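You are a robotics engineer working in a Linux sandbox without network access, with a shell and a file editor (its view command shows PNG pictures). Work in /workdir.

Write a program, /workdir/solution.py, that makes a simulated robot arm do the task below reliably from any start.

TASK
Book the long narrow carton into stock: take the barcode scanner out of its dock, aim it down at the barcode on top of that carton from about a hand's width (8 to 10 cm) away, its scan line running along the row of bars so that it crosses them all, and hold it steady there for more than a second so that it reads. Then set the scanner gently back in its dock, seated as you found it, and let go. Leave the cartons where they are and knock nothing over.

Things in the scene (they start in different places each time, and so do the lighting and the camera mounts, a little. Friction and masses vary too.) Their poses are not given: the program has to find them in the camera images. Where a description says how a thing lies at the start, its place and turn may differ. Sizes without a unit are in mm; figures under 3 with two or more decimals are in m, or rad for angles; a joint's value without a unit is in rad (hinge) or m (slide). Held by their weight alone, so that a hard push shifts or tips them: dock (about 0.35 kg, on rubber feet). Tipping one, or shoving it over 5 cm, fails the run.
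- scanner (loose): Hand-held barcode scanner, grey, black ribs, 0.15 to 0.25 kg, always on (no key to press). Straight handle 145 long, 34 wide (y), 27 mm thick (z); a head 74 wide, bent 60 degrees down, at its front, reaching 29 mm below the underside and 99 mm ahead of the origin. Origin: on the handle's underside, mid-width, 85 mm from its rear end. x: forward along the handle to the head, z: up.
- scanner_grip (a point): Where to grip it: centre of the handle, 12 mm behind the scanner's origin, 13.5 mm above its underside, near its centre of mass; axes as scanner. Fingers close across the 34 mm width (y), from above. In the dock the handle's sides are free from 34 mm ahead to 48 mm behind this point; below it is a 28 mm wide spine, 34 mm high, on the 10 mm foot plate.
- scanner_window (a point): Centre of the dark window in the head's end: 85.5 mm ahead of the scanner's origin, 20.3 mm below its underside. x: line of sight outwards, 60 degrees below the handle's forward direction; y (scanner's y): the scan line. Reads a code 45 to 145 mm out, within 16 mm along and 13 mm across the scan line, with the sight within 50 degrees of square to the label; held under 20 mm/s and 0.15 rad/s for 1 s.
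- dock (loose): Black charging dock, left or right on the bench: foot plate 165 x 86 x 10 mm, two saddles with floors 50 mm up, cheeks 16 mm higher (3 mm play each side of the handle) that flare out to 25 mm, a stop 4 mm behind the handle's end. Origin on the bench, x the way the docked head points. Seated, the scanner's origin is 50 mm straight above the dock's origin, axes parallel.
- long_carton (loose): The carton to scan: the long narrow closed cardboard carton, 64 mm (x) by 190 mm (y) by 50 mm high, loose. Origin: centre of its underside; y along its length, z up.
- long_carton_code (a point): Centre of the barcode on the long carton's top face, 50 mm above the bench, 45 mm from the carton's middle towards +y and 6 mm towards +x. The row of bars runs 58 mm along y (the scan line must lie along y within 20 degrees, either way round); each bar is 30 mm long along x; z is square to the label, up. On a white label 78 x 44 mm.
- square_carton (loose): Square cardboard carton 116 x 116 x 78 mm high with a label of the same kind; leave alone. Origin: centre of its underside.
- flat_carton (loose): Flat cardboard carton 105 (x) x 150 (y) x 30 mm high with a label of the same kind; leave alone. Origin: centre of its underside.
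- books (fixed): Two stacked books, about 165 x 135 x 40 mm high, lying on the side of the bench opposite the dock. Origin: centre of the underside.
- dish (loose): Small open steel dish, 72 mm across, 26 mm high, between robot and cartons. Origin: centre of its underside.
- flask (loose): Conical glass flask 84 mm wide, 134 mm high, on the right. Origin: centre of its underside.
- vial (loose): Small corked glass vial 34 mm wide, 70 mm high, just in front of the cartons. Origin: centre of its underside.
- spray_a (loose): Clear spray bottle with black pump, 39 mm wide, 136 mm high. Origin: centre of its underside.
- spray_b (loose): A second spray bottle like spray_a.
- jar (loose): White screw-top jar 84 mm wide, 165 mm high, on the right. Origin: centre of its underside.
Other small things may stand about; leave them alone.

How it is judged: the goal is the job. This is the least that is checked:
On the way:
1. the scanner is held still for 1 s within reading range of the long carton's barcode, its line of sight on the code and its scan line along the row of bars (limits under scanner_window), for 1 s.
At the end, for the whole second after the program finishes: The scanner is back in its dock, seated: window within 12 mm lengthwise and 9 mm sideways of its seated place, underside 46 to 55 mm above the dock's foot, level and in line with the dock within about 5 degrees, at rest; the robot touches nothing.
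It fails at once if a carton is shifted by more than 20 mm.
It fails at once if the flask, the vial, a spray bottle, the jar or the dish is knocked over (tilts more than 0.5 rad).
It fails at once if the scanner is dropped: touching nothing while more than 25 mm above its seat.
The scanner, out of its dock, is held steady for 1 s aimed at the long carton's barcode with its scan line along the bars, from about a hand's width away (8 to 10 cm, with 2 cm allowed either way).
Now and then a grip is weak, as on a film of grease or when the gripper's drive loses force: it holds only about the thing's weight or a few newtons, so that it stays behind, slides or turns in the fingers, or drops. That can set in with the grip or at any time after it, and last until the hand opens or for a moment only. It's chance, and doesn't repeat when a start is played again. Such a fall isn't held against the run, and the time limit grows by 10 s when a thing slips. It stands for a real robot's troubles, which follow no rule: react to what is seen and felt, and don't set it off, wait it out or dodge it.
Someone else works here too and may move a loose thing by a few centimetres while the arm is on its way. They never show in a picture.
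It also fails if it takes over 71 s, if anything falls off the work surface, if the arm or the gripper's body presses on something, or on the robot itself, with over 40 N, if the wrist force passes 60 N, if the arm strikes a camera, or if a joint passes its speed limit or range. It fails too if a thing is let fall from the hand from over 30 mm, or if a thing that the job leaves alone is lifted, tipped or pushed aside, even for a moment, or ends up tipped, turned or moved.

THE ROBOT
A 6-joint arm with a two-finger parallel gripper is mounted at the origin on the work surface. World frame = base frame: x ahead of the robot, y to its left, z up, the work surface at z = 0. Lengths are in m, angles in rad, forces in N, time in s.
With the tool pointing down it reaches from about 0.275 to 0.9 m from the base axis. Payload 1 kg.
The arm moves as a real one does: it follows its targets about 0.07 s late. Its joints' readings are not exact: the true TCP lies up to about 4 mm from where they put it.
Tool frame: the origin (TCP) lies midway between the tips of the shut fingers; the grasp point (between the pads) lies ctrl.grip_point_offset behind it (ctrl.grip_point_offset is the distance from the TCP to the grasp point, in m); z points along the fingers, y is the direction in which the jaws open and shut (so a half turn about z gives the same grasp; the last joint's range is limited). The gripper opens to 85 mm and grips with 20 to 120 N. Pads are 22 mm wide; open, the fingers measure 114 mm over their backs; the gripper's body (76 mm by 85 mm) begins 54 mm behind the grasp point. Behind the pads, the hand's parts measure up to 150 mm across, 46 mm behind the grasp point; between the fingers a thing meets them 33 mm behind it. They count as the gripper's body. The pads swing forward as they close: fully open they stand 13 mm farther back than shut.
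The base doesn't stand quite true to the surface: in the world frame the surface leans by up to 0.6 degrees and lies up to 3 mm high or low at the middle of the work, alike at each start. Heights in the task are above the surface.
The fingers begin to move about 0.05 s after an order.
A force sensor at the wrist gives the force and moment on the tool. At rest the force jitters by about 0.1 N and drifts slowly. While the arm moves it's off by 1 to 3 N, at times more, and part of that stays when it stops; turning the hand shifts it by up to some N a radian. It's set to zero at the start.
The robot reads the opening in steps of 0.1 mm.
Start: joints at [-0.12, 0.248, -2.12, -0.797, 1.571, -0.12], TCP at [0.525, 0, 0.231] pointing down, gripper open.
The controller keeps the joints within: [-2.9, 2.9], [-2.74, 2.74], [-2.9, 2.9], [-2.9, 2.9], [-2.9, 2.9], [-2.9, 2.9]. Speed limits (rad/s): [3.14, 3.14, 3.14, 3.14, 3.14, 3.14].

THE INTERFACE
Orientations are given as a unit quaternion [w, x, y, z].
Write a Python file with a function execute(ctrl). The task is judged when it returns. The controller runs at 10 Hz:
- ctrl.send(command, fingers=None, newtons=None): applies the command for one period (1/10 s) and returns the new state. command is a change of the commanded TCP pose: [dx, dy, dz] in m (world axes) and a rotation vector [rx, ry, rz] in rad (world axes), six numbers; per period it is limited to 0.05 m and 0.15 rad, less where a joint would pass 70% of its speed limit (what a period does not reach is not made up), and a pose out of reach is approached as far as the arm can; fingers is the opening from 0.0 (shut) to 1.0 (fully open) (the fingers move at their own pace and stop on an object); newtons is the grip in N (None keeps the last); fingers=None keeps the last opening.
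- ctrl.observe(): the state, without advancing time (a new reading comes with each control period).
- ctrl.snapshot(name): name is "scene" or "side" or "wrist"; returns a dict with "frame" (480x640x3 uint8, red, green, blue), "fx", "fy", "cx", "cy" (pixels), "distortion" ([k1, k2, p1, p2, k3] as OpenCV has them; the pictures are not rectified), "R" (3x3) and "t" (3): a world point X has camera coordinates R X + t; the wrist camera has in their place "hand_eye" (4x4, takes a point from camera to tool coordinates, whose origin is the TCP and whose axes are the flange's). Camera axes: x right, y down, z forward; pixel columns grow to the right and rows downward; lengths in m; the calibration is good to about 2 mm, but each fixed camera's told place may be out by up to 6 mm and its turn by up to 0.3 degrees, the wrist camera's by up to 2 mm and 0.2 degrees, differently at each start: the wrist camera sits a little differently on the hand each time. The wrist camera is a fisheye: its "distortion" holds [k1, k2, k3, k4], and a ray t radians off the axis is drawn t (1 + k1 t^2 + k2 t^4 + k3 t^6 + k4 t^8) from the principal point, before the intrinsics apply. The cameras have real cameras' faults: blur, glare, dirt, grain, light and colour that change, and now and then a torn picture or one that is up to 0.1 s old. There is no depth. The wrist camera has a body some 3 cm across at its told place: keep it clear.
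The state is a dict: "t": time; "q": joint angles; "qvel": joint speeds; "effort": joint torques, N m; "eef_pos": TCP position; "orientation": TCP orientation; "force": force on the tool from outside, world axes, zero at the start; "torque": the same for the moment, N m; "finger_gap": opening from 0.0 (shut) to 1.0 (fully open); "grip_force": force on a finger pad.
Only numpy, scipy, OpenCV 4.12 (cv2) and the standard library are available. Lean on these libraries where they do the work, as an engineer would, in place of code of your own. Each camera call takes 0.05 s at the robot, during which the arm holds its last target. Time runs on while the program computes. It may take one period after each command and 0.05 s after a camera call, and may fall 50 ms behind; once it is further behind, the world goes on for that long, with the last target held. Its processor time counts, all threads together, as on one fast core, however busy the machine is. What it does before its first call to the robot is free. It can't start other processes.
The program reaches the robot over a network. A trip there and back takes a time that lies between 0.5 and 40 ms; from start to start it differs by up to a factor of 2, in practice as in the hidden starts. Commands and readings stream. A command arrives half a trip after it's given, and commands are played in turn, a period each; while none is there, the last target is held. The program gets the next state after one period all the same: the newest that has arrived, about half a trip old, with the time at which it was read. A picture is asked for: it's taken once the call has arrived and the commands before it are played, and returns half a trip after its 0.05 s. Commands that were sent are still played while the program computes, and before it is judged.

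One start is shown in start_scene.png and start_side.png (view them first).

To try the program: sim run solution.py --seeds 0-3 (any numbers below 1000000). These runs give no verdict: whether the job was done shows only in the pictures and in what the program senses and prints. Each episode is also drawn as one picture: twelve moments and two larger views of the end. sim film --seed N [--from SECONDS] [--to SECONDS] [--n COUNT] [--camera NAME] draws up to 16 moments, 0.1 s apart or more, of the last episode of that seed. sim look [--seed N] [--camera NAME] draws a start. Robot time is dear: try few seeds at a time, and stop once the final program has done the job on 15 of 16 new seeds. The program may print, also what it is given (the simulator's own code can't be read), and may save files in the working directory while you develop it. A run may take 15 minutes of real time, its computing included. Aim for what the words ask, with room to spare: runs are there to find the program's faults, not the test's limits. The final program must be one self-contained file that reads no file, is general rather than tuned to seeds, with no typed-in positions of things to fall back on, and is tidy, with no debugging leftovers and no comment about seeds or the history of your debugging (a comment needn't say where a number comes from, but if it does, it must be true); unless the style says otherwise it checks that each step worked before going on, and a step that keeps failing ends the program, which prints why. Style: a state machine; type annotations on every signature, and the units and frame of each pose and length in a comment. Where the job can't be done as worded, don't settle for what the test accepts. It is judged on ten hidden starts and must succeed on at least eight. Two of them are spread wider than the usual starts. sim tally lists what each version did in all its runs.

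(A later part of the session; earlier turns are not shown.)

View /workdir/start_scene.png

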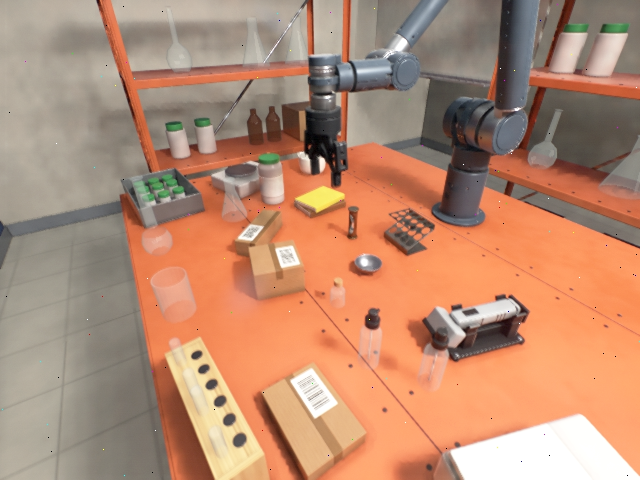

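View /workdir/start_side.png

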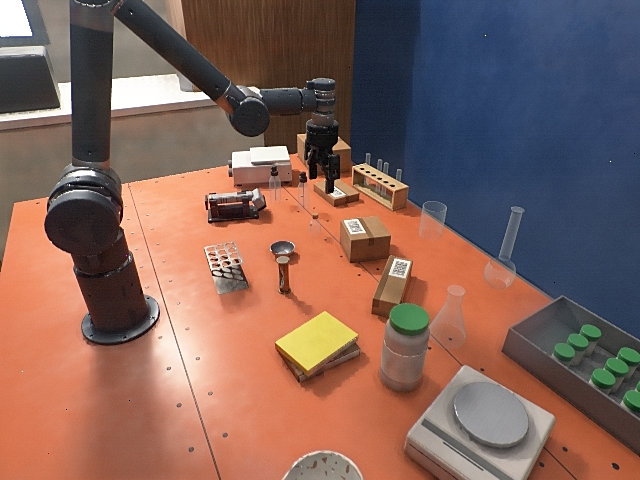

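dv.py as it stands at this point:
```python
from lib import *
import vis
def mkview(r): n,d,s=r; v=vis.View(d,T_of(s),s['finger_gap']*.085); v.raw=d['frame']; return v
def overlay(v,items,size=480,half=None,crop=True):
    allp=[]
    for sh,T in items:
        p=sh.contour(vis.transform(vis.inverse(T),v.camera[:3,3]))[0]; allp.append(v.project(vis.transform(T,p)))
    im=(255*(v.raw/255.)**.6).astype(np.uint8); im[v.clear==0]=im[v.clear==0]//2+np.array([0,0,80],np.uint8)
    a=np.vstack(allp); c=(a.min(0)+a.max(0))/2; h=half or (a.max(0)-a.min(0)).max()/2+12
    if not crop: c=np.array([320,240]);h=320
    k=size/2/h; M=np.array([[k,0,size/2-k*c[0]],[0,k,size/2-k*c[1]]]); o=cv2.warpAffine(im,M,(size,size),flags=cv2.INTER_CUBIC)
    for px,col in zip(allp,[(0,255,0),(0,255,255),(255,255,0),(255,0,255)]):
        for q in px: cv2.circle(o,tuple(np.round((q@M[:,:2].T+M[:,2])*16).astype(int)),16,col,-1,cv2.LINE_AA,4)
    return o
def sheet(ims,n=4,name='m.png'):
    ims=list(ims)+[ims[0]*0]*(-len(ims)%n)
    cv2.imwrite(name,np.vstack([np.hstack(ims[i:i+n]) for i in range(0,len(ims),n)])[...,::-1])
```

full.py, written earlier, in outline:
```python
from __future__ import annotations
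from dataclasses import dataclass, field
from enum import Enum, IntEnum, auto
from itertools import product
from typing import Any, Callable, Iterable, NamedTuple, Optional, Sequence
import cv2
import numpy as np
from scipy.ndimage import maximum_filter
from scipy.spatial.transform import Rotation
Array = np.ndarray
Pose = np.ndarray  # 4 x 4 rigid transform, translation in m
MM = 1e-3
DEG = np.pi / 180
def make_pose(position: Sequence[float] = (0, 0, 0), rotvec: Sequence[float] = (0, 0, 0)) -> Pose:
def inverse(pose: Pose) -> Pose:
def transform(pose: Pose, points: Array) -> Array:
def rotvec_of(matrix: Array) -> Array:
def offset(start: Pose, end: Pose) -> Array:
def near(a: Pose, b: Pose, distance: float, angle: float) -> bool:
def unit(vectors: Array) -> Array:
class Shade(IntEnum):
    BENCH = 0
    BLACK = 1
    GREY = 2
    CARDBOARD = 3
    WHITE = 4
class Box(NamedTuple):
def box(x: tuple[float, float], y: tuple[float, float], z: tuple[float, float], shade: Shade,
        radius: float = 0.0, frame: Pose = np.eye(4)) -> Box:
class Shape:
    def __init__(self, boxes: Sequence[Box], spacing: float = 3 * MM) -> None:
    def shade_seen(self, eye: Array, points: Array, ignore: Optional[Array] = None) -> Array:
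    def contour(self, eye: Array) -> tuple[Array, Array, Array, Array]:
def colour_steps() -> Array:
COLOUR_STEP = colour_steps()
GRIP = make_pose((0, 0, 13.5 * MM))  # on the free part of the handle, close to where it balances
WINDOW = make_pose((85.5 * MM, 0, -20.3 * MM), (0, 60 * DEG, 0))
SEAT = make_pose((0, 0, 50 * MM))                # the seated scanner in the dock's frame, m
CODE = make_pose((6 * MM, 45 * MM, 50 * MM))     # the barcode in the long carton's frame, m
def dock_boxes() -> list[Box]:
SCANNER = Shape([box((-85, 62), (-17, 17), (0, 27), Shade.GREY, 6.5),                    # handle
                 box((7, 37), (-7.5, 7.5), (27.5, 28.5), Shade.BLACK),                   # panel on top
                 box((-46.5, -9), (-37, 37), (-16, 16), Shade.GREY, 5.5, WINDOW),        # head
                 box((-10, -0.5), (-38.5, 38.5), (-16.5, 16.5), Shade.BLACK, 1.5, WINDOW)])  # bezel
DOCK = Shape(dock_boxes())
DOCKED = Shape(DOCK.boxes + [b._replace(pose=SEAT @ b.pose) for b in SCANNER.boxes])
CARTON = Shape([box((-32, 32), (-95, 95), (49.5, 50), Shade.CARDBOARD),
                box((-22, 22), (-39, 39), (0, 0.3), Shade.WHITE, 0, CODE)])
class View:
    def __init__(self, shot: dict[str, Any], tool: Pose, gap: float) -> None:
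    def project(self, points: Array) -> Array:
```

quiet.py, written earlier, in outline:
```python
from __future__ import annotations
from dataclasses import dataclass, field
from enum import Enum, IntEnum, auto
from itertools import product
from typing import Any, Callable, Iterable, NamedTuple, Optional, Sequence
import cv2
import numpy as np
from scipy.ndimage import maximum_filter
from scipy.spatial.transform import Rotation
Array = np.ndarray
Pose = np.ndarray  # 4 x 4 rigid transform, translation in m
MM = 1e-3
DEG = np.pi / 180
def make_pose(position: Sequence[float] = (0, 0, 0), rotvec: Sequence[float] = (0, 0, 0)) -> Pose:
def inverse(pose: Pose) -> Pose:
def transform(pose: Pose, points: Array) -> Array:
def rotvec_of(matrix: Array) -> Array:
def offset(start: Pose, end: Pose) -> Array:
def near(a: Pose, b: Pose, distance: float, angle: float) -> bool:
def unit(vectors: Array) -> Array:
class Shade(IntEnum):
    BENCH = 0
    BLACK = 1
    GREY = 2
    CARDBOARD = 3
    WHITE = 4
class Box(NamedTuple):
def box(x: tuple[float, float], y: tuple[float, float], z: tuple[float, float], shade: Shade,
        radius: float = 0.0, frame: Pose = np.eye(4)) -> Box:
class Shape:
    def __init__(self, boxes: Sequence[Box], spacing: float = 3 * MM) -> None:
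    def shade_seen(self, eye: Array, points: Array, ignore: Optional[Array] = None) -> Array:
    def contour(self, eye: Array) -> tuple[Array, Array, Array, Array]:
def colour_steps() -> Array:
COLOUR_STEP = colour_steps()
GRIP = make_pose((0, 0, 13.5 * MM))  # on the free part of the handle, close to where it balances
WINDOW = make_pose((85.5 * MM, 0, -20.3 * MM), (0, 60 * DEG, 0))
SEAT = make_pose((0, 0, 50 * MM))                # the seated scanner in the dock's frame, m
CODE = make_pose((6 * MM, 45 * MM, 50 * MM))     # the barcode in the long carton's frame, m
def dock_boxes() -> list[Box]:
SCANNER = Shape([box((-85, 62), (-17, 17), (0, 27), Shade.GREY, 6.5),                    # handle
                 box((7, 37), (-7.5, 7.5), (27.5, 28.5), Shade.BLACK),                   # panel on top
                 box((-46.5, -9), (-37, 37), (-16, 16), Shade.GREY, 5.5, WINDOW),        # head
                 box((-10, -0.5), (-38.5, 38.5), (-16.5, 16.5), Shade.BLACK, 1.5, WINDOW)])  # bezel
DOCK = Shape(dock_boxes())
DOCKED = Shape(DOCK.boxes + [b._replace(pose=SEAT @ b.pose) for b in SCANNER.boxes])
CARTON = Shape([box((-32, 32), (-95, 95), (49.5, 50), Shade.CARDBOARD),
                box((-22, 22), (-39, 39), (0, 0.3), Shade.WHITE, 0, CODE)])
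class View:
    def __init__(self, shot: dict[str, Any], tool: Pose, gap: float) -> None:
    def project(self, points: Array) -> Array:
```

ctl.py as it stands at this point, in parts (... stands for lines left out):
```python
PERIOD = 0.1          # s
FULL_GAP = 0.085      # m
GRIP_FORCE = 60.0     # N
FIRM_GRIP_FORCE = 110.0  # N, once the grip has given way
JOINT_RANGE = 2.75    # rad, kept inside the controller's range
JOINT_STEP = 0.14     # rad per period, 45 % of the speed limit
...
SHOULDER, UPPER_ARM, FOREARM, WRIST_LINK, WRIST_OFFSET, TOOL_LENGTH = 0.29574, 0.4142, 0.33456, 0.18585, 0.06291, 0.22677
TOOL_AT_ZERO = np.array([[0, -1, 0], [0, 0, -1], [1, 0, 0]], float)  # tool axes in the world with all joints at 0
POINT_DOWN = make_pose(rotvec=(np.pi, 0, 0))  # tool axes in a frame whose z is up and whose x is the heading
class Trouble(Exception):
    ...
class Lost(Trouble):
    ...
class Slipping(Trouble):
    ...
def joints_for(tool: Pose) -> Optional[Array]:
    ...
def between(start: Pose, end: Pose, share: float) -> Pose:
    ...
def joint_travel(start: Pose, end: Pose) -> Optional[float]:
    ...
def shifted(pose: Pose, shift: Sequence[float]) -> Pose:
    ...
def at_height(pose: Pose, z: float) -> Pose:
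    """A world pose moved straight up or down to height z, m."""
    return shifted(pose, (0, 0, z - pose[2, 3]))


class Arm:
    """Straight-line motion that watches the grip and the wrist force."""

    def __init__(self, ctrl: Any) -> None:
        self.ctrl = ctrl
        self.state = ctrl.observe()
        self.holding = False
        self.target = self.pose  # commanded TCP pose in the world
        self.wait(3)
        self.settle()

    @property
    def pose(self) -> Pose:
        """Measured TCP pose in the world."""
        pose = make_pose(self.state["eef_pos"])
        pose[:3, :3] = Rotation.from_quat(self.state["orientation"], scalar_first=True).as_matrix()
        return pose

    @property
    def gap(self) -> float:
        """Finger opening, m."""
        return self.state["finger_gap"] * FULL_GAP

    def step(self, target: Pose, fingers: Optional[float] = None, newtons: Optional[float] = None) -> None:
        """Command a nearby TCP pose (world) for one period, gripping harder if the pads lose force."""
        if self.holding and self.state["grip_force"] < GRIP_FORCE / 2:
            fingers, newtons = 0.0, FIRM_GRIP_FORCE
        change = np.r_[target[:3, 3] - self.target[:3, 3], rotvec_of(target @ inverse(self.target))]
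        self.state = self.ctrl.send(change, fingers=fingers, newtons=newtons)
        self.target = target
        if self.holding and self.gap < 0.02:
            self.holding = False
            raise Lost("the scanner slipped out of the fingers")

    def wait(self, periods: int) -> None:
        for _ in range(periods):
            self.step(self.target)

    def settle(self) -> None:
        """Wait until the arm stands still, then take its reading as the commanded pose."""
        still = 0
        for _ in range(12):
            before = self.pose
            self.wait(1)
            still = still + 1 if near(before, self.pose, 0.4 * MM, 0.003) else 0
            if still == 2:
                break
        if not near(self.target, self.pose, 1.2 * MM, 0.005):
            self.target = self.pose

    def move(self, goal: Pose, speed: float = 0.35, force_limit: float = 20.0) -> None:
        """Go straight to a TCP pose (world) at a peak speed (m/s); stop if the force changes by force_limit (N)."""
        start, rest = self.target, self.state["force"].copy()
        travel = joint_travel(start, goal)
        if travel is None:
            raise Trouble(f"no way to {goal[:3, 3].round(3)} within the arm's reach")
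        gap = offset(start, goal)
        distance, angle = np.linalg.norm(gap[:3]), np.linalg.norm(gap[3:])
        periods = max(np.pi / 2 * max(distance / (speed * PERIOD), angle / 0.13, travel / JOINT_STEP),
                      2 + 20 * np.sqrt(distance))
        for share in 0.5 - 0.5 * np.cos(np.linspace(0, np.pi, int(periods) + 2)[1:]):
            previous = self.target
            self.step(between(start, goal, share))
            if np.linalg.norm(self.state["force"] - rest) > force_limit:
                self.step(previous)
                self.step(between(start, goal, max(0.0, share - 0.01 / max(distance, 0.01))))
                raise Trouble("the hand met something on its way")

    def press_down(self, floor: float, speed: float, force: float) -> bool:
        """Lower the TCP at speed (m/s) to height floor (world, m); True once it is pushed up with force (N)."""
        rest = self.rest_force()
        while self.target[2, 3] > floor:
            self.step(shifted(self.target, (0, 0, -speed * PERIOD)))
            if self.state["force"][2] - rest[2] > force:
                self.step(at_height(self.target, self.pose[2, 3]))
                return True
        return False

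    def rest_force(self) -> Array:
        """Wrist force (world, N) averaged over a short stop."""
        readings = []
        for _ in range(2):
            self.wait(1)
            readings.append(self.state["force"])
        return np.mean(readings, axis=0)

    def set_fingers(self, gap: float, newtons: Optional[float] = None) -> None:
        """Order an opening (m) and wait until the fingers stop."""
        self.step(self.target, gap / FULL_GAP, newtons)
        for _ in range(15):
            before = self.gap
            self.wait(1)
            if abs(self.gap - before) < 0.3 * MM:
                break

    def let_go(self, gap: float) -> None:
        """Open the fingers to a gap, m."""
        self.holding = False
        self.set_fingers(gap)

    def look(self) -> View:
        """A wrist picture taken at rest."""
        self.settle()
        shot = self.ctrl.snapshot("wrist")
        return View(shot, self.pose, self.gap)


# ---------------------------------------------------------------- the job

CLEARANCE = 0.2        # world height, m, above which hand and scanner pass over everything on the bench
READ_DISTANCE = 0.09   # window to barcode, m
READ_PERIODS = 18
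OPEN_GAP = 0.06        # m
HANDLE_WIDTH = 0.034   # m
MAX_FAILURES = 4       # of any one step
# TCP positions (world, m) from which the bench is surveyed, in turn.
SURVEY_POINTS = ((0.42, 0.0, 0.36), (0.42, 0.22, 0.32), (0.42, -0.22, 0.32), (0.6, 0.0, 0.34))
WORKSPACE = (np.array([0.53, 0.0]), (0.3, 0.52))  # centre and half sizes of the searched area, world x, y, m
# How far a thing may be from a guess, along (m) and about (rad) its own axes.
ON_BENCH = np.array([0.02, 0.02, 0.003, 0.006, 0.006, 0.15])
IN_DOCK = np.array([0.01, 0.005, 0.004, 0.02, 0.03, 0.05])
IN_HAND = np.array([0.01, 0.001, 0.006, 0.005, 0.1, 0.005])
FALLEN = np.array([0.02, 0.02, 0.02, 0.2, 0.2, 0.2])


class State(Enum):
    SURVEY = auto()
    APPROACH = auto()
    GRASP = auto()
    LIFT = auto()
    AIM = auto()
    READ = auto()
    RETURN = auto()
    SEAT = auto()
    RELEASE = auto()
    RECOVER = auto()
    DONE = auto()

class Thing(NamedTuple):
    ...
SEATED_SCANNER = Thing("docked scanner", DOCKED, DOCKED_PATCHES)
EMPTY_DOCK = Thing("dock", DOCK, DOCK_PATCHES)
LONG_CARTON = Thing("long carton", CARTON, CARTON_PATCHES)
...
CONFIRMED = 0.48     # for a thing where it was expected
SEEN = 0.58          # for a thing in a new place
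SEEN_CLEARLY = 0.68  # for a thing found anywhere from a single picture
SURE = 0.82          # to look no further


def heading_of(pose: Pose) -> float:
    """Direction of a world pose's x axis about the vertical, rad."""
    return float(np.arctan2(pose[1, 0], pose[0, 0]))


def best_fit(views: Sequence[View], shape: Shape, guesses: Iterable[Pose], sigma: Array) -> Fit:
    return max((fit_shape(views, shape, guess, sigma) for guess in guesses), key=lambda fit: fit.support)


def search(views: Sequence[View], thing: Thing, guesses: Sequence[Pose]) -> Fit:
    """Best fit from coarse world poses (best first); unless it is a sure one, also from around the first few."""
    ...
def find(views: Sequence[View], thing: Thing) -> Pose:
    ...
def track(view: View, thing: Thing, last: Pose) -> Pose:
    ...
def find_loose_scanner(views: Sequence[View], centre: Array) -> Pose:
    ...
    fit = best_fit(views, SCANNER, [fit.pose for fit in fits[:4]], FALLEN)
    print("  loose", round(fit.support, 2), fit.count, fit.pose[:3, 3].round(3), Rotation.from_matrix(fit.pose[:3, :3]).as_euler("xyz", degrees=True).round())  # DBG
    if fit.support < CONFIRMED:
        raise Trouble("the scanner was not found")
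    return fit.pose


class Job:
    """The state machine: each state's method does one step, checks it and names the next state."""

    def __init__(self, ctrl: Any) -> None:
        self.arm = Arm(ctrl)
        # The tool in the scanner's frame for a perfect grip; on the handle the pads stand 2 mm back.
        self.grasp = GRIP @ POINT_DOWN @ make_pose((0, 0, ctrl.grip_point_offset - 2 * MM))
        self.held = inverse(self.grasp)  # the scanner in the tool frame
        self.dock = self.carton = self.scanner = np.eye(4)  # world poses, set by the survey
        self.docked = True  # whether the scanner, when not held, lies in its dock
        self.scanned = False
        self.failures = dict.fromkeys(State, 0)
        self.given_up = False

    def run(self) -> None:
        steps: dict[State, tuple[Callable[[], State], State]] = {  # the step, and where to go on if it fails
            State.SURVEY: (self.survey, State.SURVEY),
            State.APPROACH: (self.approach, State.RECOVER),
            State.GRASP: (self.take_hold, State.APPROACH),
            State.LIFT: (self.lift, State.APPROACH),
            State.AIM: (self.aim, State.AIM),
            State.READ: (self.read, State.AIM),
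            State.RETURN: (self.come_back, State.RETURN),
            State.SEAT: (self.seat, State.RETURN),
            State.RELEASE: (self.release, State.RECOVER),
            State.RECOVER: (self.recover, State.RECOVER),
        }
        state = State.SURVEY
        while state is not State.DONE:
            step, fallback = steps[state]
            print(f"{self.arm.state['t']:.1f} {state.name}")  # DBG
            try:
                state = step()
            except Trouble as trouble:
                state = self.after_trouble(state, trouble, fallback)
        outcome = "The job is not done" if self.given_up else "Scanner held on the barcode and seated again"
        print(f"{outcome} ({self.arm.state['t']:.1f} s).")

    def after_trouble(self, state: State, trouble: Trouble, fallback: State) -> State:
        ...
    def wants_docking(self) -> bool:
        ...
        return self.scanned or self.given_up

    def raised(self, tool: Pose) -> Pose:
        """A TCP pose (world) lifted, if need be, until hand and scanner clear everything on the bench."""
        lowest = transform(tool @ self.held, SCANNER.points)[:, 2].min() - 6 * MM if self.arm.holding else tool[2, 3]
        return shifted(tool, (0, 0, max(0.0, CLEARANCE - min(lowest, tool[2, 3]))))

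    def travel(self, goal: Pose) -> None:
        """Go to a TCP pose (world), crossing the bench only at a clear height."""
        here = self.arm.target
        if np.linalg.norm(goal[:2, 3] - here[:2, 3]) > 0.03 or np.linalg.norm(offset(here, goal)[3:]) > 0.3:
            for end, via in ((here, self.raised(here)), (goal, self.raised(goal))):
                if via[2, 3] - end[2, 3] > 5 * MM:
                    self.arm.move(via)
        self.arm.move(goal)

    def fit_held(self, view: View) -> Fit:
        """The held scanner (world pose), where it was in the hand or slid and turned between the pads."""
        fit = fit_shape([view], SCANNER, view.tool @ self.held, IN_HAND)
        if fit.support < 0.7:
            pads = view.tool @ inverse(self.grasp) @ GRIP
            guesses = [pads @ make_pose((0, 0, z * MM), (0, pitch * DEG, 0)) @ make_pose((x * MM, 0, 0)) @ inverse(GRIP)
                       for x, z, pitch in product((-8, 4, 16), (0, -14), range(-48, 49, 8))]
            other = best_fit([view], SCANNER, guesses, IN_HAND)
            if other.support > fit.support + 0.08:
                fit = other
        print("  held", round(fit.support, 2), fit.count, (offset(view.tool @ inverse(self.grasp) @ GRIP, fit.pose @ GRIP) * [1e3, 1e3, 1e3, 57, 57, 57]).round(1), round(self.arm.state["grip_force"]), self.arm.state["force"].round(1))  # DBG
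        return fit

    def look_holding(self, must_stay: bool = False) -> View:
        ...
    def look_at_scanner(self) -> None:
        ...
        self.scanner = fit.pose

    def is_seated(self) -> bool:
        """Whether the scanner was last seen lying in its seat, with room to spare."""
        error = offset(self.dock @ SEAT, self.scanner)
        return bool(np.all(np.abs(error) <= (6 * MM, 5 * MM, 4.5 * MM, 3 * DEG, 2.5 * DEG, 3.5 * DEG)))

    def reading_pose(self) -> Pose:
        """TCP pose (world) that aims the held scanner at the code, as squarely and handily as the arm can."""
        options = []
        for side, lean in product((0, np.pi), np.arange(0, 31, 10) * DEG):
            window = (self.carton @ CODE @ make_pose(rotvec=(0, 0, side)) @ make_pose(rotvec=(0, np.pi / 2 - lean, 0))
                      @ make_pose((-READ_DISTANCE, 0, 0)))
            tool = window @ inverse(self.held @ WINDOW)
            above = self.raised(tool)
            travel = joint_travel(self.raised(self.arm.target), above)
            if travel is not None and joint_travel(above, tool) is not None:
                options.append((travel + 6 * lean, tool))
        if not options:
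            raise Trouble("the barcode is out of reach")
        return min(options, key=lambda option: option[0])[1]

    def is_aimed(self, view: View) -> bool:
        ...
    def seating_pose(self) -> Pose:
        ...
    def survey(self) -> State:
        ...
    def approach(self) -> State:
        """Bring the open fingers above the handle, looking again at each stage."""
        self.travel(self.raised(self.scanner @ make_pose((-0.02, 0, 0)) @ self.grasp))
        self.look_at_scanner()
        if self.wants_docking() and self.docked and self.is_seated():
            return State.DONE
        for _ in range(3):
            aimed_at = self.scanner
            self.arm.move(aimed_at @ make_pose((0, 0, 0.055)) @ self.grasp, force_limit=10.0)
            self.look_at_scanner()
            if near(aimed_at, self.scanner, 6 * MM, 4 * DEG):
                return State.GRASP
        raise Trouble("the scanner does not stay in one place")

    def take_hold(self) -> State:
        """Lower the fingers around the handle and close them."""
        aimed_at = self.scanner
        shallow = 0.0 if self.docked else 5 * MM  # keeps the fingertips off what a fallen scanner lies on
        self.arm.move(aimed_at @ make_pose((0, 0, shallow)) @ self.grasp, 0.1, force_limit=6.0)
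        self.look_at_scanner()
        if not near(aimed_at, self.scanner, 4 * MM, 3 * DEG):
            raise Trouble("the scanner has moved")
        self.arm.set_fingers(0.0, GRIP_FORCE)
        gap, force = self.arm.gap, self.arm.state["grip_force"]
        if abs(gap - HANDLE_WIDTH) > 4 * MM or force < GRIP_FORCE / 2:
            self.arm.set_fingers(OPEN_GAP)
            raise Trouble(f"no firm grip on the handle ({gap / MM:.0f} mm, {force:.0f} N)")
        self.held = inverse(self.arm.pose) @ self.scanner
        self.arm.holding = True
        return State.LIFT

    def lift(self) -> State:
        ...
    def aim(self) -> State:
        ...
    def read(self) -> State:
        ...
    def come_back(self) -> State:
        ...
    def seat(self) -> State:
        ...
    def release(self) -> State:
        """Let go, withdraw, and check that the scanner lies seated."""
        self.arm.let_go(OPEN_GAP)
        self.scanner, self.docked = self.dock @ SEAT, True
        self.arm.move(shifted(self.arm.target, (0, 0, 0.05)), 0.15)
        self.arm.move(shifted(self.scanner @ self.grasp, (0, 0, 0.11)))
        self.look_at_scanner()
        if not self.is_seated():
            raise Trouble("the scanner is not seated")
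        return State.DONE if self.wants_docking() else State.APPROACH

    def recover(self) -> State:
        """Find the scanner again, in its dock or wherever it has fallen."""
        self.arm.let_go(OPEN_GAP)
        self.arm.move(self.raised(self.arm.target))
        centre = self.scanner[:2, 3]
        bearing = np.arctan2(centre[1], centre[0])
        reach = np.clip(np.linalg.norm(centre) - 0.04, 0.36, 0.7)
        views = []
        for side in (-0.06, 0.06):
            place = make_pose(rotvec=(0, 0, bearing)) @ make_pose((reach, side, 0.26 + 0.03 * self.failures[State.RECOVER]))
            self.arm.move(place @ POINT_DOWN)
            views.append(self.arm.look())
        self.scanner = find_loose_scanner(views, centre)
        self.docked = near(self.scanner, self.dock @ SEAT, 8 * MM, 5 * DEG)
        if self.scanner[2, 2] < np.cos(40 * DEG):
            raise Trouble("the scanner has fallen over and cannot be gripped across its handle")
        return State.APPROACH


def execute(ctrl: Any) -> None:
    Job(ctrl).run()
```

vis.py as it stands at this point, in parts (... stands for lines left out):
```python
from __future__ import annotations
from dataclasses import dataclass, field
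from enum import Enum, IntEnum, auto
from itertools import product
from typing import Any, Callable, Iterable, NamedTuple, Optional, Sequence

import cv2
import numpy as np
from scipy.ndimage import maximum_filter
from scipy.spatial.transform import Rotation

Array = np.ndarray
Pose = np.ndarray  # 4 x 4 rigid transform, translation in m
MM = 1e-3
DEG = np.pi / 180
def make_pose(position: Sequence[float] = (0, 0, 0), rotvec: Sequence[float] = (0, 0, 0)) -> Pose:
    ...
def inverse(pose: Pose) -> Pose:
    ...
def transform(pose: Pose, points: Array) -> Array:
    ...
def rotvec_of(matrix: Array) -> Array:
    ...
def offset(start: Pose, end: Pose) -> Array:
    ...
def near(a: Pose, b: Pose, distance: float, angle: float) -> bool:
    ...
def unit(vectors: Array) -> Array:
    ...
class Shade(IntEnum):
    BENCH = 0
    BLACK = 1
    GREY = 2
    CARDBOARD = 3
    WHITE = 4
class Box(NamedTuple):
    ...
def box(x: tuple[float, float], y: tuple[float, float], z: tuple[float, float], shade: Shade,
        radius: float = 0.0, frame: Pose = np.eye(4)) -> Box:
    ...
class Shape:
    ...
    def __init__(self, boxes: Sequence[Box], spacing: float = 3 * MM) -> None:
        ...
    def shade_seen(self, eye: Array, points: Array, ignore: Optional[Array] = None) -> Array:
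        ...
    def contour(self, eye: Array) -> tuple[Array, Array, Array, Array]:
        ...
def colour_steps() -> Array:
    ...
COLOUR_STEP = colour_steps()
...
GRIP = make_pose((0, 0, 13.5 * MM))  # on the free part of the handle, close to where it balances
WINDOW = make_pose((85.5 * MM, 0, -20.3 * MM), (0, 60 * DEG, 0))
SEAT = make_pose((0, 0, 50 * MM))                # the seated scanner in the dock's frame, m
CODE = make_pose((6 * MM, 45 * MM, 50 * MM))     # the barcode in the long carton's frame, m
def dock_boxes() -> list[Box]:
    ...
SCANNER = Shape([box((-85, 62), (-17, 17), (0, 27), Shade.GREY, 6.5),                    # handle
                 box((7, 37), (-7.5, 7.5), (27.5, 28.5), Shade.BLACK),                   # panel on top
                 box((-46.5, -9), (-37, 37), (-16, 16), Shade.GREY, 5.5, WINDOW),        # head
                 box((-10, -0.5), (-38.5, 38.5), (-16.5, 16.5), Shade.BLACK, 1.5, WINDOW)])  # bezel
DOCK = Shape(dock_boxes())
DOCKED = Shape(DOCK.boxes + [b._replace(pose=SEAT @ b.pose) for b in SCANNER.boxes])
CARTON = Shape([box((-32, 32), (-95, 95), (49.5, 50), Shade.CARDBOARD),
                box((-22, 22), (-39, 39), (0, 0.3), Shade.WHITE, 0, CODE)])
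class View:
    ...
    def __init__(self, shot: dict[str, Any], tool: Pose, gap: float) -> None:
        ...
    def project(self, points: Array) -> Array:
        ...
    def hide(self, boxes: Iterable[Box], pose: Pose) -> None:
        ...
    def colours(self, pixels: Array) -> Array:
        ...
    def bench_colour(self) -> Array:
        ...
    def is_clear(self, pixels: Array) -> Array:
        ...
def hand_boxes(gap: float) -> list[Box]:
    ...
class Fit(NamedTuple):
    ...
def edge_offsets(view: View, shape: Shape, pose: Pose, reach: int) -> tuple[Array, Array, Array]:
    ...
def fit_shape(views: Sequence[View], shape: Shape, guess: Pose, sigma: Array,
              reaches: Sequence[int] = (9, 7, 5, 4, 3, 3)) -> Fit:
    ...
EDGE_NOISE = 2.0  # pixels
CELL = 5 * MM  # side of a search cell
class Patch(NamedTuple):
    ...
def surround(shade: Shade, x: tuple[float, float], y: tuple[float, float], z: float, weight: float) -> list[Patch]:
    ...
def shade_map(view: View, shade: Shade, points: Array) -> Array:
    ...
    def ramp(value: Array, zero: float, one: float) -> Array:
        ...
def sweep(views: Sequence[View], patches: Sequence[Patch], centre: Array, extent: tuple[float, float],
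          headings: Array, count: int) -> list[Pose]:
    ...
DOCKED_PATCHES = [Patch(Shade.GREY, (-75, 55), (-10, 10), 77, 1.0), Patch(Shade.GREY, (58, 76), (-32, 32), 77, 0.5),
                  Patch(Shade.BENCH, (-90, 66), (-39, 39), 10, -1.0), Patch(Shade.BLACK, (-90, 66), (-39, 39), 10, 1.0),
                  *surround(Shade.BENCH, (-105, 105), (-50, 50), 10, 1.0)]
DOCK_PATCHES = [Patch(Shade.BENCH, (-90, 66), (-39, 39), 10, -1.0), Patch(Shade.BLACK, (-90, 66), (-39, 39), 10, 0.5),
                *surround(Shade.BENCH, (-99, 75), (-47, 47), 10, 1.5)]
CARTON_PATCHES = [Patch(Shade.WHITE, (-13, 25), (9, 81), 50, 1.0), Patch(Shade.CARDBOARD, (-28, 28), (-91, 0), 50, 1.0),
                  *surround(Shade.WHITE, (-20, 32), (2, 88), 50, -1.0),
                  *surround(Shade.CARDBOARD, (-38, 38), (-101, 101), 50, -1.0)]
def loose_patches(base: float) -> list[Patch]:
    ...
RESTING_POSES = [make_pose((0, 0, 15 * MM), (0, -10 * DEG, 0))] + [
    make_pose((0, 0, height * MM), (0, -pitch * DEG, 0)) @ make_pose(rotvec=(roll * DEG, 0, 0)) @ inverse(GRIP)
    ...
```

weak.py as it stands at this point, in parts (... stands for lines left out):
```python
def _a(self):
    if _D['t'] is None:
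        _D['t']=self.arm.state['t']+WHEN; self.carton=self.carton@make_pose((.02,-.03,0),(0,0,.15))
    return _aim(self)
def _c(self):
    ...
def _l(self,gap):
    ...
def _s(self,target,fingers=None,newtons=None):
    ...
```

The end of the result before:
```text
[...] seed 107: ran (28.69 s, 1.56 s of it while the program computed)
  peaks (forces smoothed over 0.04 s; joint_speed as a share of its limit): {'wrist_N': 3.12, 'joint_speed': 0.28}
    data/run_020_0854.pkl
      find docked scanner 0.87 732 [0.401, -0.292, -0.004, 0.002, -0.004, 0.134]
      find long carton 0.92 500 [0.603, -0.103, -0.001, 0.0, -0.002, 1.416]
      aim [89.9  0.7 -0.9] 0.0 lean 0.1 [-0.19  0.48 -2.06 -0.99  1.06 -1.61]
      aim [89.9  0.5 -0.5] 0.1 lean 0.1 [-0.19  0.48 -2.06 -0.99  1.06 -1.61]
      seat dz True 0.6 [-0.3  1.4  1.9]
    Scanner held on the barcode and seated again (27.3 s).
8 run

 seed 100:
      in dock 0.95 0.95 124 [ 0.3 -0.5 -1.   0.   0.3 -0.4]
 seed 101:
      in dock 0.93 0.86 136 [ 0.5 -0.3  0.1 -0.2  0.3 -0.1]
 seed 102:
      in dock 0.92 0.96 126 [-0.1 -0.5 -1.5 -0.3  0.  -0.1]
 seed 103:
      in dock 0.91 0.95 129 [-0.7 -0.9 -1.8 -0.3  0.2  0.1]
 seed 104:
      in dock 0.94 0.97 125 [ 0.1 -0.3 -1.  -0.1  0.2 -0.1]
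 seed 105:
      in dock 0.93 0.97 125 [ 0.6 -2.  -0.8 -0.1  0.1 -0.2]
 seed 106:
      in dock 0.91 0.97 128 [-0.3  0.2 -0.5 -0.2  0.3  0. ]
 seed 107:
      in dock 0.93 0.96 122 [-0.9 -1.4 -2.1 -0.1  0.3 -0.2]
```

```bash
cd /workdir; python3 - <<'E'
s=open('ctl.py').read()
def rep(a,b):
    global s
    assert s.count(a)==1,(a,s.count(a)); s=s.replace(a,b)
def between(a,b,new):
    global s
    i=s.index(a); j=s.index(b,i); s=s[:i]+new+s[j:]
rep("    RECOVER = auto()\n","    RECOVER = auto()\n    SET_UPRIGHT = auto()\n")
rep("            State.RECOVER: (self.recover, State.RECOVER),\n","            State.RECOVER: (self.recover, State.RECOVER),\n            State.SET_UPRIGHT: (self.set_upright, State.SET_UPRIGHT),\n")
rep("HANDLE_WIDTH = 0.034   # m\n","HANDLE_WIDTH = 0.034   # m\nHANDLE_THICKNESS = 0.027  # m\n")
rep('''        self.scanned = False
''','''        self.side = 0       # +1 or -1 while it lies with its +y or -y side up
        self.bare_places: list[Pose] = []  # world poses of bare bench on which to stand it up again
        self.scanned = False
''')
rep('''    def reading_pose(''','''    def gripping_pose(self, above: float = 0.0, behind: float = 0.0) -> Pose:
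        """TCP pose (world) on the handle of the lying scanner, or above and behind that (m, along the hand's axes)."""
        if not self.docked:
            above += 5 * MM  # keeps the fingertips off what it lies on
        return (self.scanner @ GRIP @ make_pose(rotvec=(-self.side * np.pi / 2, 0, 0))
                @ make_pose((-behind, 0, above)) @ inverse(GRIP) @ self.grasp)

    def reading_pose(''')
rep("self.raised(self.scanner @ make_pose((-0.02, 0, 0)) @ self.grasp)","self.raised(self.gripping_pose(behind=0.02))")
rep("self.arm.move(aimed_at @ make_pose((0, 0, 0.055)) @ self.grasp, force_limit=10.0)","self.arm.move(self.gripping_pose(above=0.055), force_limit=10.0)")
between("        shallow = 0.0 if","        self.look_at_scanner()","        self.arm.move(self.gripping_pose(), 0.1, force_limit=6.0)\n")
rep("abs(gap - HANDLE_WIDTH) > 4 * MM","abs(gap - (HANDLE_THICKNESS if self.side else HANDLE_WIDTH)) > 4 * MM")
rep('''        self.arm.holding = True
        return State.LIFT''','''        self.arm.holding = True
        return State.SET_UPRIGHT if self.side else State.LIFT''')
rep("shifted(self.scanner @ self.grasp, (0, 0, 0.11))","self.gripping_pose(above=0.11)")
between("        if self.scanner[2, 2] < np.cos(40","def execute",'''        self.side = int(np.sign(self.scanner[2, 1])) if abs(self.scanner[2, 1]) > np.cos(40 * DEG) else 0
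        if self.side:
            self.bare_places = find_bare_places(views)
        elif self.scanner[2, 2] < np.cos(45 * DEG):
            raise Trouble("the scanner lies on its back or on end, where the hand cannot right it")
        return State.APPROACH

    def set_upright(self) -> State:
        """Roll a scanner picked up on its side past its tipping angle, set it down, and let it settle upright."""
        # The scanner in a bare place's frame, just above the bench, with the hand leaning along x.
        leaning = (make_pose((-0.065, 0, 0.055), (0, 0, -self.side * np.pi / 2)) @ make_pose(rotvec=(0, -12 * DEG, 0))
                   @ make_pose(rotvec=(self.side * 35 * DEG, 0, 0)) @ inverse(GRIP))
        start = self.raised(self.arm.target)
        goals = [place @ leaning @ inverse(self.held) for place in self.bare_places]
        goals = [goal for goal in goals if joint_travel(start, self.raised(goal)) and joint_travel(self.raised(goal), goal)]
        if not goals:
            raise Trouble("no bare place to stand the scanner up in is within reach")
        goal = goals[self.failures[State.SET_UPRIGHT] % len(goals)]
        self.travel(shifted(goal, (0, 0, 0.1)))
        self.arm.move(goal, 0.12, force_limit=6.0)
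        if not self.arm.press_down(goal[2, 3] - 0.03, 0.015, 2.0):
            raise Trouble("the bench was not felt")
        self.scanner = self.arm.pose @ self.held
        self.arm.let_go(HANDLE_THICKNESS + 14 * MM)
        self.arm.move(self.arm.target @ make_pose((0, 0, -0.06)), 0.08)
        return State.RECOVER


''')
rep('''class Job:''','''def find_bare_places(views: Sequence[View]) -> list[Pose]:
    """World poses of bare stretches of bench, barest first, with x pointing away from the base."""
    room = Patch(Shade.BENCH, (-105, 105), (-85, 85), 20, 1.0)
    x, y = np.meshgrid(np.arange(*room.x, 5), np.arange(*room.y, 5))
    grid = np.dstack([x, y, np.full_like(x, room.z)]) * MM
    places = []
    for place in sweep(views, [room], np.array([0.52, 0.0]), (0.14, 0.4), np.arange(-60, 61, 15) * DEG, 40):
        outward = abs(heading_of(place) - np.arctan2(place[1, 3], place[0, 3])) < 35 * DEG
        bareness = max(shade_map(view, Shade.BENCH, transform(place, grid)).mean() for view in views)
        print("  bare", place[:2, 3], round(heading_of(place), 2), outward, round(bareness, 3))  # DBG
        if outward and bareness > 0.9:
            places.append(place)
    if not places:
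        raise Trouble("there is no bare place to stand the scanner up in")
    return places


class Job:''')
open('ctl.py','w').write(s)
E
cat vis.py ctl.py > full.py; cat > t10.py <<'E'
from dv import *
from full import *
rec,log=pickle.load(open(f'data/run_013_2403.pkl','rb')); V=[mkview(r) for r in rec][6:8]
P=find_bare_places(V); Z=Shape([box((-105,105),(-85,85),(0,1),Shade.BLACK)])
S=find_loose_scanner(V,np.array([.5,.1]))
sheet([overlay(v,[(Z,p) for p in P[:2]]+[(SCANNER,S)],800,crop=False) for v in V],2)
E
python3 t10.py
```

View /workdir/m.png

```text
  bare [0.605 0.395] 0.26 True 0.999
  bare [0.57  0.395] -1.05 False 0.961
  bare [0.44  0.005] -0.79 False 0.891
  bare [ 0.435 -0.02 ] 0.79 False 0.839
  bare [0.4   0.075] -1.05 False 0.818
  bare [ 0.49 -0.17] -0.52 True 0.766
  bare [0.43  0.145] 0.79 True 0.795
  bare [ 0.41 -0.12] -1.05 False 0.727
  bare [ 0.4   -0.165] 0.26 False 0.8
  bare [0.425 0.15 ] -0.52 False 0.71
  bare [0.66  0.045] 0.0 True 0.669
  bare [0.66  0.005] -0.52 True 0.623
  bare [ 0.38 -0.4 ] -0.52 True 0.647
  bare [0.66  0.025] 1.05 False 0.614
  bare [0.535 0.29 ] 1.05 True 0.557
  bare [ 0.49 -0.4 ] 0.52 False 0.602
  bare [0.38 0.4 ] 0.52 True 0.476
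  bare [ 0.62 -0.32] 0.0 True 0.208
  bare [ 0.66  -0.135] 0.79 False 0.059
  loose 0.84 419 [0.512 0.114 0.028] [ 90.  -9. -68.]
```

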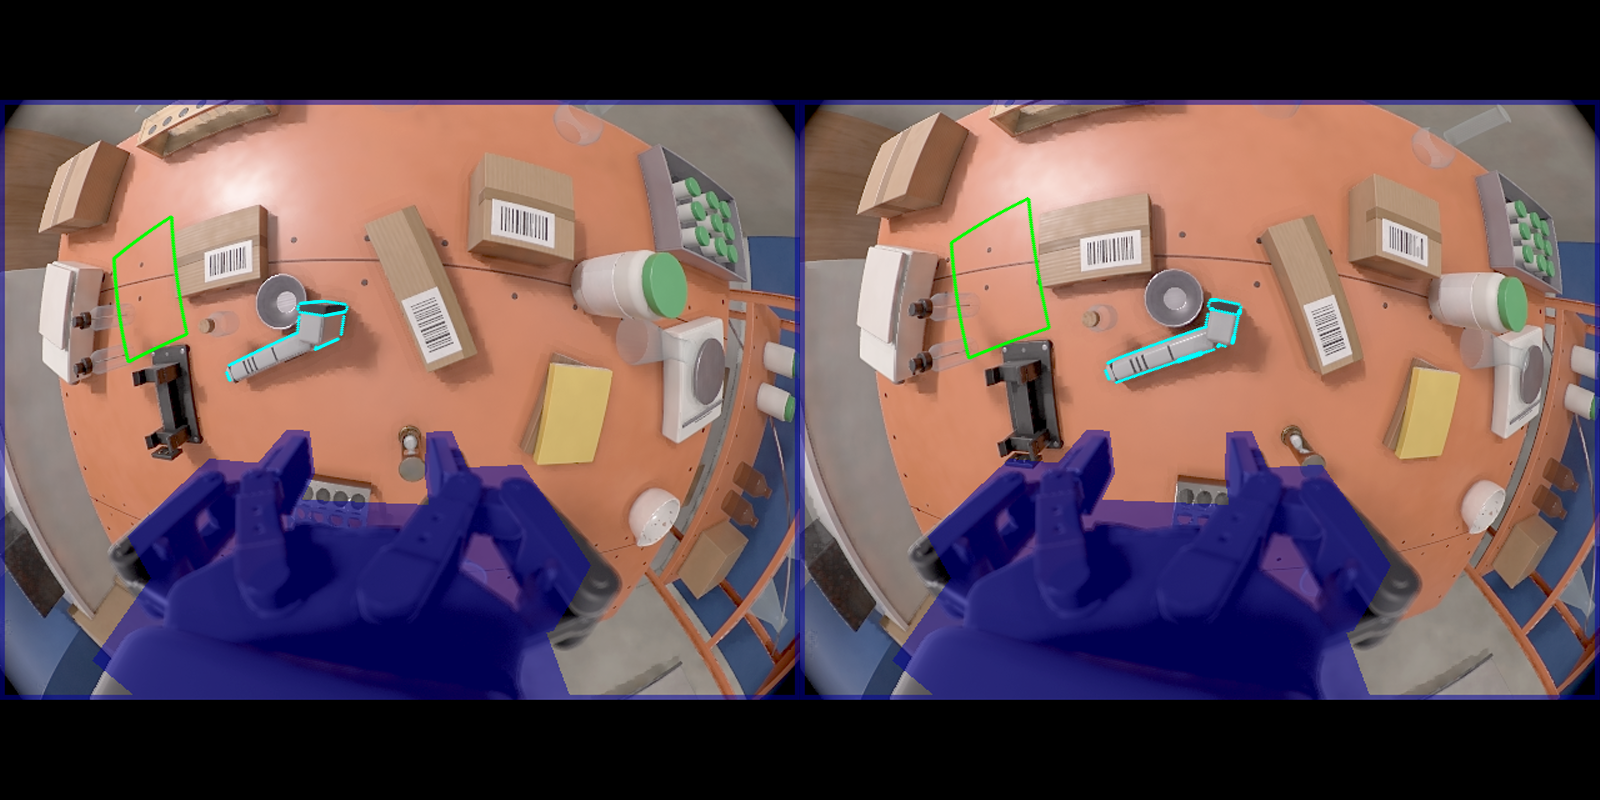

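```bash
cd /workdir; cat > t11.py <<'E'
from dv import *
from quiet import *
ims=[]
for f,i in (('013_2403',6),('003_95ec',2),('007_8191',2),('014_70ab',2),('003_94e0',1),('016_6178',1)):
    rec,log=pickle.load(open(f'data/run_{f}.pkl','rb')); v=mkview(rec[i])
    x,y=np.meshgrid(v.camera[0,3]+.35-np.arange(120)*.005,v.camera[1,3]+.45-np.arange(180)*.005,indexing='ij'); P=np.dstack([x,y,0*x+.02])
    c=v.colours(v.project(P))+8; t=cv2.medianBlur(c[...,2]/c[...,0],5); r=np.abs(t-cv2.GaussianBlur(t,(0,0),3))
    o=np.clip(c,0,255).astype(np.uint8); m=o.copy(); m[r>.015]=(0,0,255); m[r>.025]=(0,255,0)
    ims+=[cv2.resize(a,None,fx=2.5,fy=2.5) for a in (o,m)]
sheet(ims,4)
E
python3 t11.py
```

View /workdir/m.png

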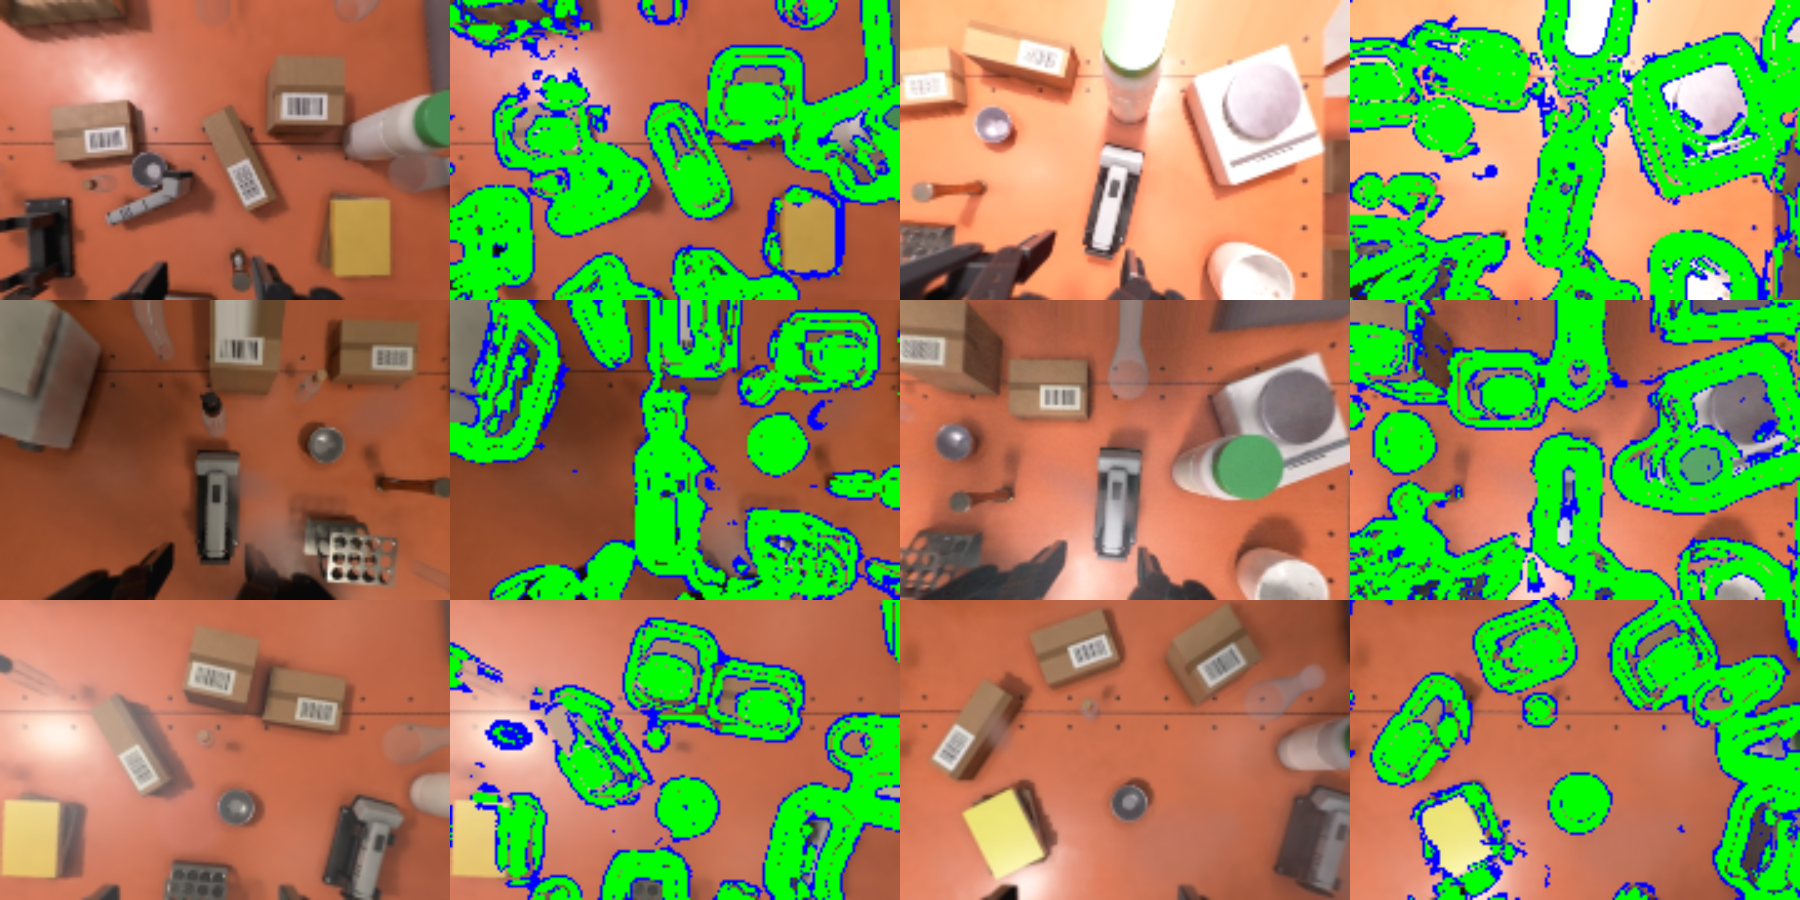

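```bash
cd /workdir; python3 - <<'E'
s=open('ctl.py').read()
def rep(a,b):
    global s
    assert s.count(a)==1,(a,s.count(a)); s=s.replace(a,b)
def between(a,b,new):
    global s
    i=s.index(a); j=s.index(b,i); s=s[:i]+new+s[j:]
between("def find_bare_places","class Job:",'''def find_bare_places(view: View, radius: float) -> list[Array]:
    """Centres (world x, y, m) of bare discs of bench of a radius (m), nearest the camera first."""
    steps = CELL * np.arange(-80, 81)
    x, y = np.meshgrid(view.camera[0, 3] + steps, view.camera[1, 3] + steps)
    grid = np.dstack([x, y, np.full_like(x, 0.02)])
    colours = view.colours(view.project(grid)) + 8
    tint = cv2.medianBlur(colours[..., 2] / colours[..., 0], 5)  # clear glass shows as a change of tint
    bare = (np.abs(tint - cv2.GaussianBlur(tint, (0, 0), 3)) < 0.022) & (shade_map(view, Shade.BENCH, grid) > 0)
    room = CELL * distance_transform_edt(np.pad(cv2.medianBlur(bare.astype(np.uint8), 3), 1))[1:-1, 1:-1]
    places = grid[::4, ::4, :2][room[::4, ::4] >= radius]
    print("  bare", len(places), room.max())  # DBG
    return sorted(places, key=lambda place: np.linalg.norm(place - view.camera[:2, 3]))


''')
rep("        self.bare_places: list[Pose] = []  # world poses of bare bench on which to stand it up again\n","")
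rep('''        if self.side:
            self.bare_places = find_bare_places(views)
        elif self''','''        if not self.side and self''')
between("        # The scanner in a bare place's","        self.travel(shifted(goal, (0, 0, 0.1)))",'''        bearing = np.sign(self.dock[1, 3]) * (62 + 15 * self.failures[State.SET_UPRIGHT]) * DEG
        self.travel(looking_down(bearing, 0.42, 0.32))
        view = self.arm.look()
        view.hide(SCANNER.boxes, view.tool @ self.held)
        # The scanner just above a bare disc, in a frame at its centre whose x points the way the hand leans.
        leaning = (make_pose((-0.045, 0, 0.055), (0, 0, -self.side * np.pi / 2)) @ make_pose(rotvec=(0, -12 * DEG, 0))
                   @ make_pose(rotvec=(self.side * 35 * DEG, 0, 0)) @ inverse(GRIP))
        goals = (make_pose((x, y, 0), (0, 0, np.arctan2(y, x))) @ leaning @ inverse(self.held)
                 for x, y in find_bare_places(view, 0.12) if np.hypot(x, y) > 0.42)
        goal = next((goal for goal in goals if joint_travel(self.raised(goal), goal) is not None), None)
        if goal is None:
            raise Trouble("there is no bare place within reach to stand the scanner up in")
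''')
rep("        self.travel(shifted(goal, (0, 0, 0.1)))\n","        self.travel(self.raised(goal))\n")
rep("self.arm.move(goal, 0.12, force_limit=6.0)","self.arm.move(goal, 0.2, force_limit=7.0)")
between("    def travel(","    def fit_held",'''    def travel(self, goal: Pose) -> None:
        """Go to a TCP pose (world), crossing the bench only at a clear height, and round the base if need be."""
        here = self.arm.target
        if np.linalg.norm(goal[:2, 3] - here[:2, 3]) <= 0.03 and np.linalg.norm(offset(here, goal)[3:]) <= 0.3:
            self.arm.move(goal)
            return
        route = [self.raised(here), self.raised(goal), goal]
        if joint_travel(route[0], route[1]) is None:
            route.insert(1, looking_down((bearing_of(here) + bearing_of(goal)) / 2, 0.48, 0.3))
        for waypoint in route:
            if waypoint is goal and near(self.arm.target, goal, 1e-6, 1e-6):
                break
            if waypoint is goal or not near(self.arm.target, waypoint, 5 * MM, DEG):
                self.arm.move(waypoint)

''')
rep('''        for waypoint in route:
            if waypoint is goal and near(self.arm.target, goal, 1e-6, 1e-6):
                break
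            if waypoint is goal or not near(self.arm.target, waypoint, 5 * MM, DEG):
''','''        for waypoint in route:
            if not near(self.arm.target, waypoint, MM, DEG):
''')
rep('''def best_fit(''','''def bearing_of(pose: Pose) -> float:
    """Direction from the base to a world pose, about the vertical, rad."""
    return float(np.arctan2(pose[1, 3], pose[0, 3]))


def looking_down(bearing: float, reach: float, height: float) -> Pose:
    """TCP pose (world) pointing down with the camera outwards, at a bearing (rad), reach and height (m)."""
    return make_pose(rotvec=(0, 0, bearing)) @ make_pose((reach, 0, height)) @ POINT_DOWN


def best_fit(''')
between("        bearing = np.arctan2(centre[1]","        self.scanner = find_loose",'''        reach = float(np.clip(np.linalg.norm(centre) - 0.04, 0.36, 0.7))
        views = []
        for aside in (-0.06, 0.06):  # m
            self.travel(looking_down(bearing_of(self.scanner) + aside / reach, reach, 0.26 + 0.03 * self.failures[State.RECOVER]))
            views.append(self.arm.look())
''')
rep('''            travel = joint_travel(self.raised(self.arm.target), above)
            if travel is not None and joint_travel(above, tool) is not None:
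                options.append((travel + 6 * lean, tool))
''','''            if joint_travel(above, tool) is not None:
                turning = np.abs(joints_for(tool) - self.arm.state["q"]).max()
                options.append((turning + 6 * lean, tool))
''')
open('ctl.py','w').write(s)
s=open('vis.py').read()
s=s.replace("import maximum_filter","import distance_transform_edt, maximum_filter")
open('vis.py','w').write(s)
s=open('weak.py').read()
s=s.replace("self.carton=self.carton@make_pose((.02,-.03,0),(0,0,.15))","self.carton=self.carton@make_pose((.02,-.03,0),(0,0,.15))").replace("        print('w'","        0 and print('w'")
open('weak.py','w').write(s)
E
cat vis.py ctl.py > full.py; cat full.py rec.py > dev.py; (cat full.py; echo "WHEN=1.5"; cat weak.py rec.py) > devweak.py; sim run devweak.py --seeds 3 | grep -v -e "in dock" -e "track docked"
```

```text
seed 3: ran (50.03 s, 2.23 s of it while the program computed)
  peaks (forces smoothed over 0.04 s; joint_speed as a share of its limit): {'wrist_N': 3.88, 'joint_speed': 0.28}
  printed:
    data/run_024_dbe0.pkl
    0.5 SURVEY
      find docked scanner 0.87 717 [0.438, 0.319, 0.002, -0.002, -0.002, 0.058]
      find long carton 0.92 500 [0.584, -0.062, 0.001, -0.001, -0.0, 1.965]
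    3.5 APPROACH
    7.0 GRASP
    8.7 LIFT
      held 0.9 133 [-0.2  0.  -0.2  0.2 -0.8 -0.1] 62 [-0.2 -0.4 -2.1]
    9.5 AIM
      held 0.88 142 [ 11.8  -0.1 -21.1   0.    1.8   0.1] 61 [-0.1 -0.3 -2.6]
    13.2 s, AIM: the scanner shifted in the fingers.
    13.2 RETURN
      held 0.86 142 [ 11.6  -0.  -22.    0.    1.5   0.1] 112 [ 0.  -0.4 -2.2]
      track dock 0.91 204 [-22.  -22.3   1.1  -0.4   0.1   7.5]
    15.6 SEAT
      held 0.89 143 [ 11.5   0.  -22.4   0.    1.5   0.1] 112 [ 0.2  0.  -1.9]
      lastlook 0.98 49 [-1.8  0.1 -0.8  0.   0.  -0.8]
      seat dz True -0.1 [-0.8 -0.7  2.8]
    21.2 RELEASE
    23.4 APPROACH
    25.9 GRASP
    28.2 LIFT
      held 0.9 133 [-0.2 -0.1 -1.2  0.  -0.7  0.1] 62 [ 0.4  0.2 -1.9]
    29.1 AIM
      held 0.83 133 [ 0.1 -0.4  0.2  0.1 -0.3  0.1] 62 [-0.4 -0.1 -2. ]
      find long carton 0.87 118 [0.584, -0.062, 0.001, -0.0, -0.0, 1.965]
      held 0.86 133 [-0.2 -0.1 -0.9  0.  -0.8  0.1] 62 [ 0.2 -0.4 -2.3]
      track long carton 0.9 250 [-0.9  0.5 -1.2 -0.   0.1 -0.3]
    35.4 READ
      held 0.88 133 [-0.3 -0.1 -1.3  0.  -0.9  0.1] 62 [ 0.5 -0.5 -1.9]
      track long carton 0.93 165 [ 0.   0.2  0.4 -0.   0.   0.1]
      aim [91.4 -0.9 -0.6] 0.2 lean 0.2 [-0.32  0.36 -1.94 -0.37  1.96  0.79]
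      held 0.88 133 [-0.2 -0.1 -1.2  0.  -0.8  0.1] 62 [ 0.2 -0.2 -2.2]
      track long carton 0.95 165 [-0.  0. -0. -0.  0. -0.]
      aim [91.  -0.7 -0.5] 0.2 lean 0.1 [-0.32  0.36 -1.95 -0.37  1.96  0.79]
    37.9 RETURN
      held 0.84 133 [-0.2 -0.3 -0.3  0.1 -0.3  0.1] 62 [-0.1  0.  -1.9]
      track dock 0.93 239 [ 0.3  0.7 -0.8  0.1 -0.1  0. ]
    41.0 SEAT
      held 0.92 133 [-0.1 -0.2 -0.9  0.  -0.5  0.1] 62 [ 0.2 -0.  -2. ]
      lastlook 0.97 26 [ 0.   0.6 -0.  -0.  -0.  -0.8]
      seat dz True -0.9 [-0.3 -0.6  1.1]
    46.5 RELEASE
    Scanner held on the barcode and seated again (48.7 s).
seed 3 drawn, picture: /workdir/pics/film_27_3.png
1 run
```

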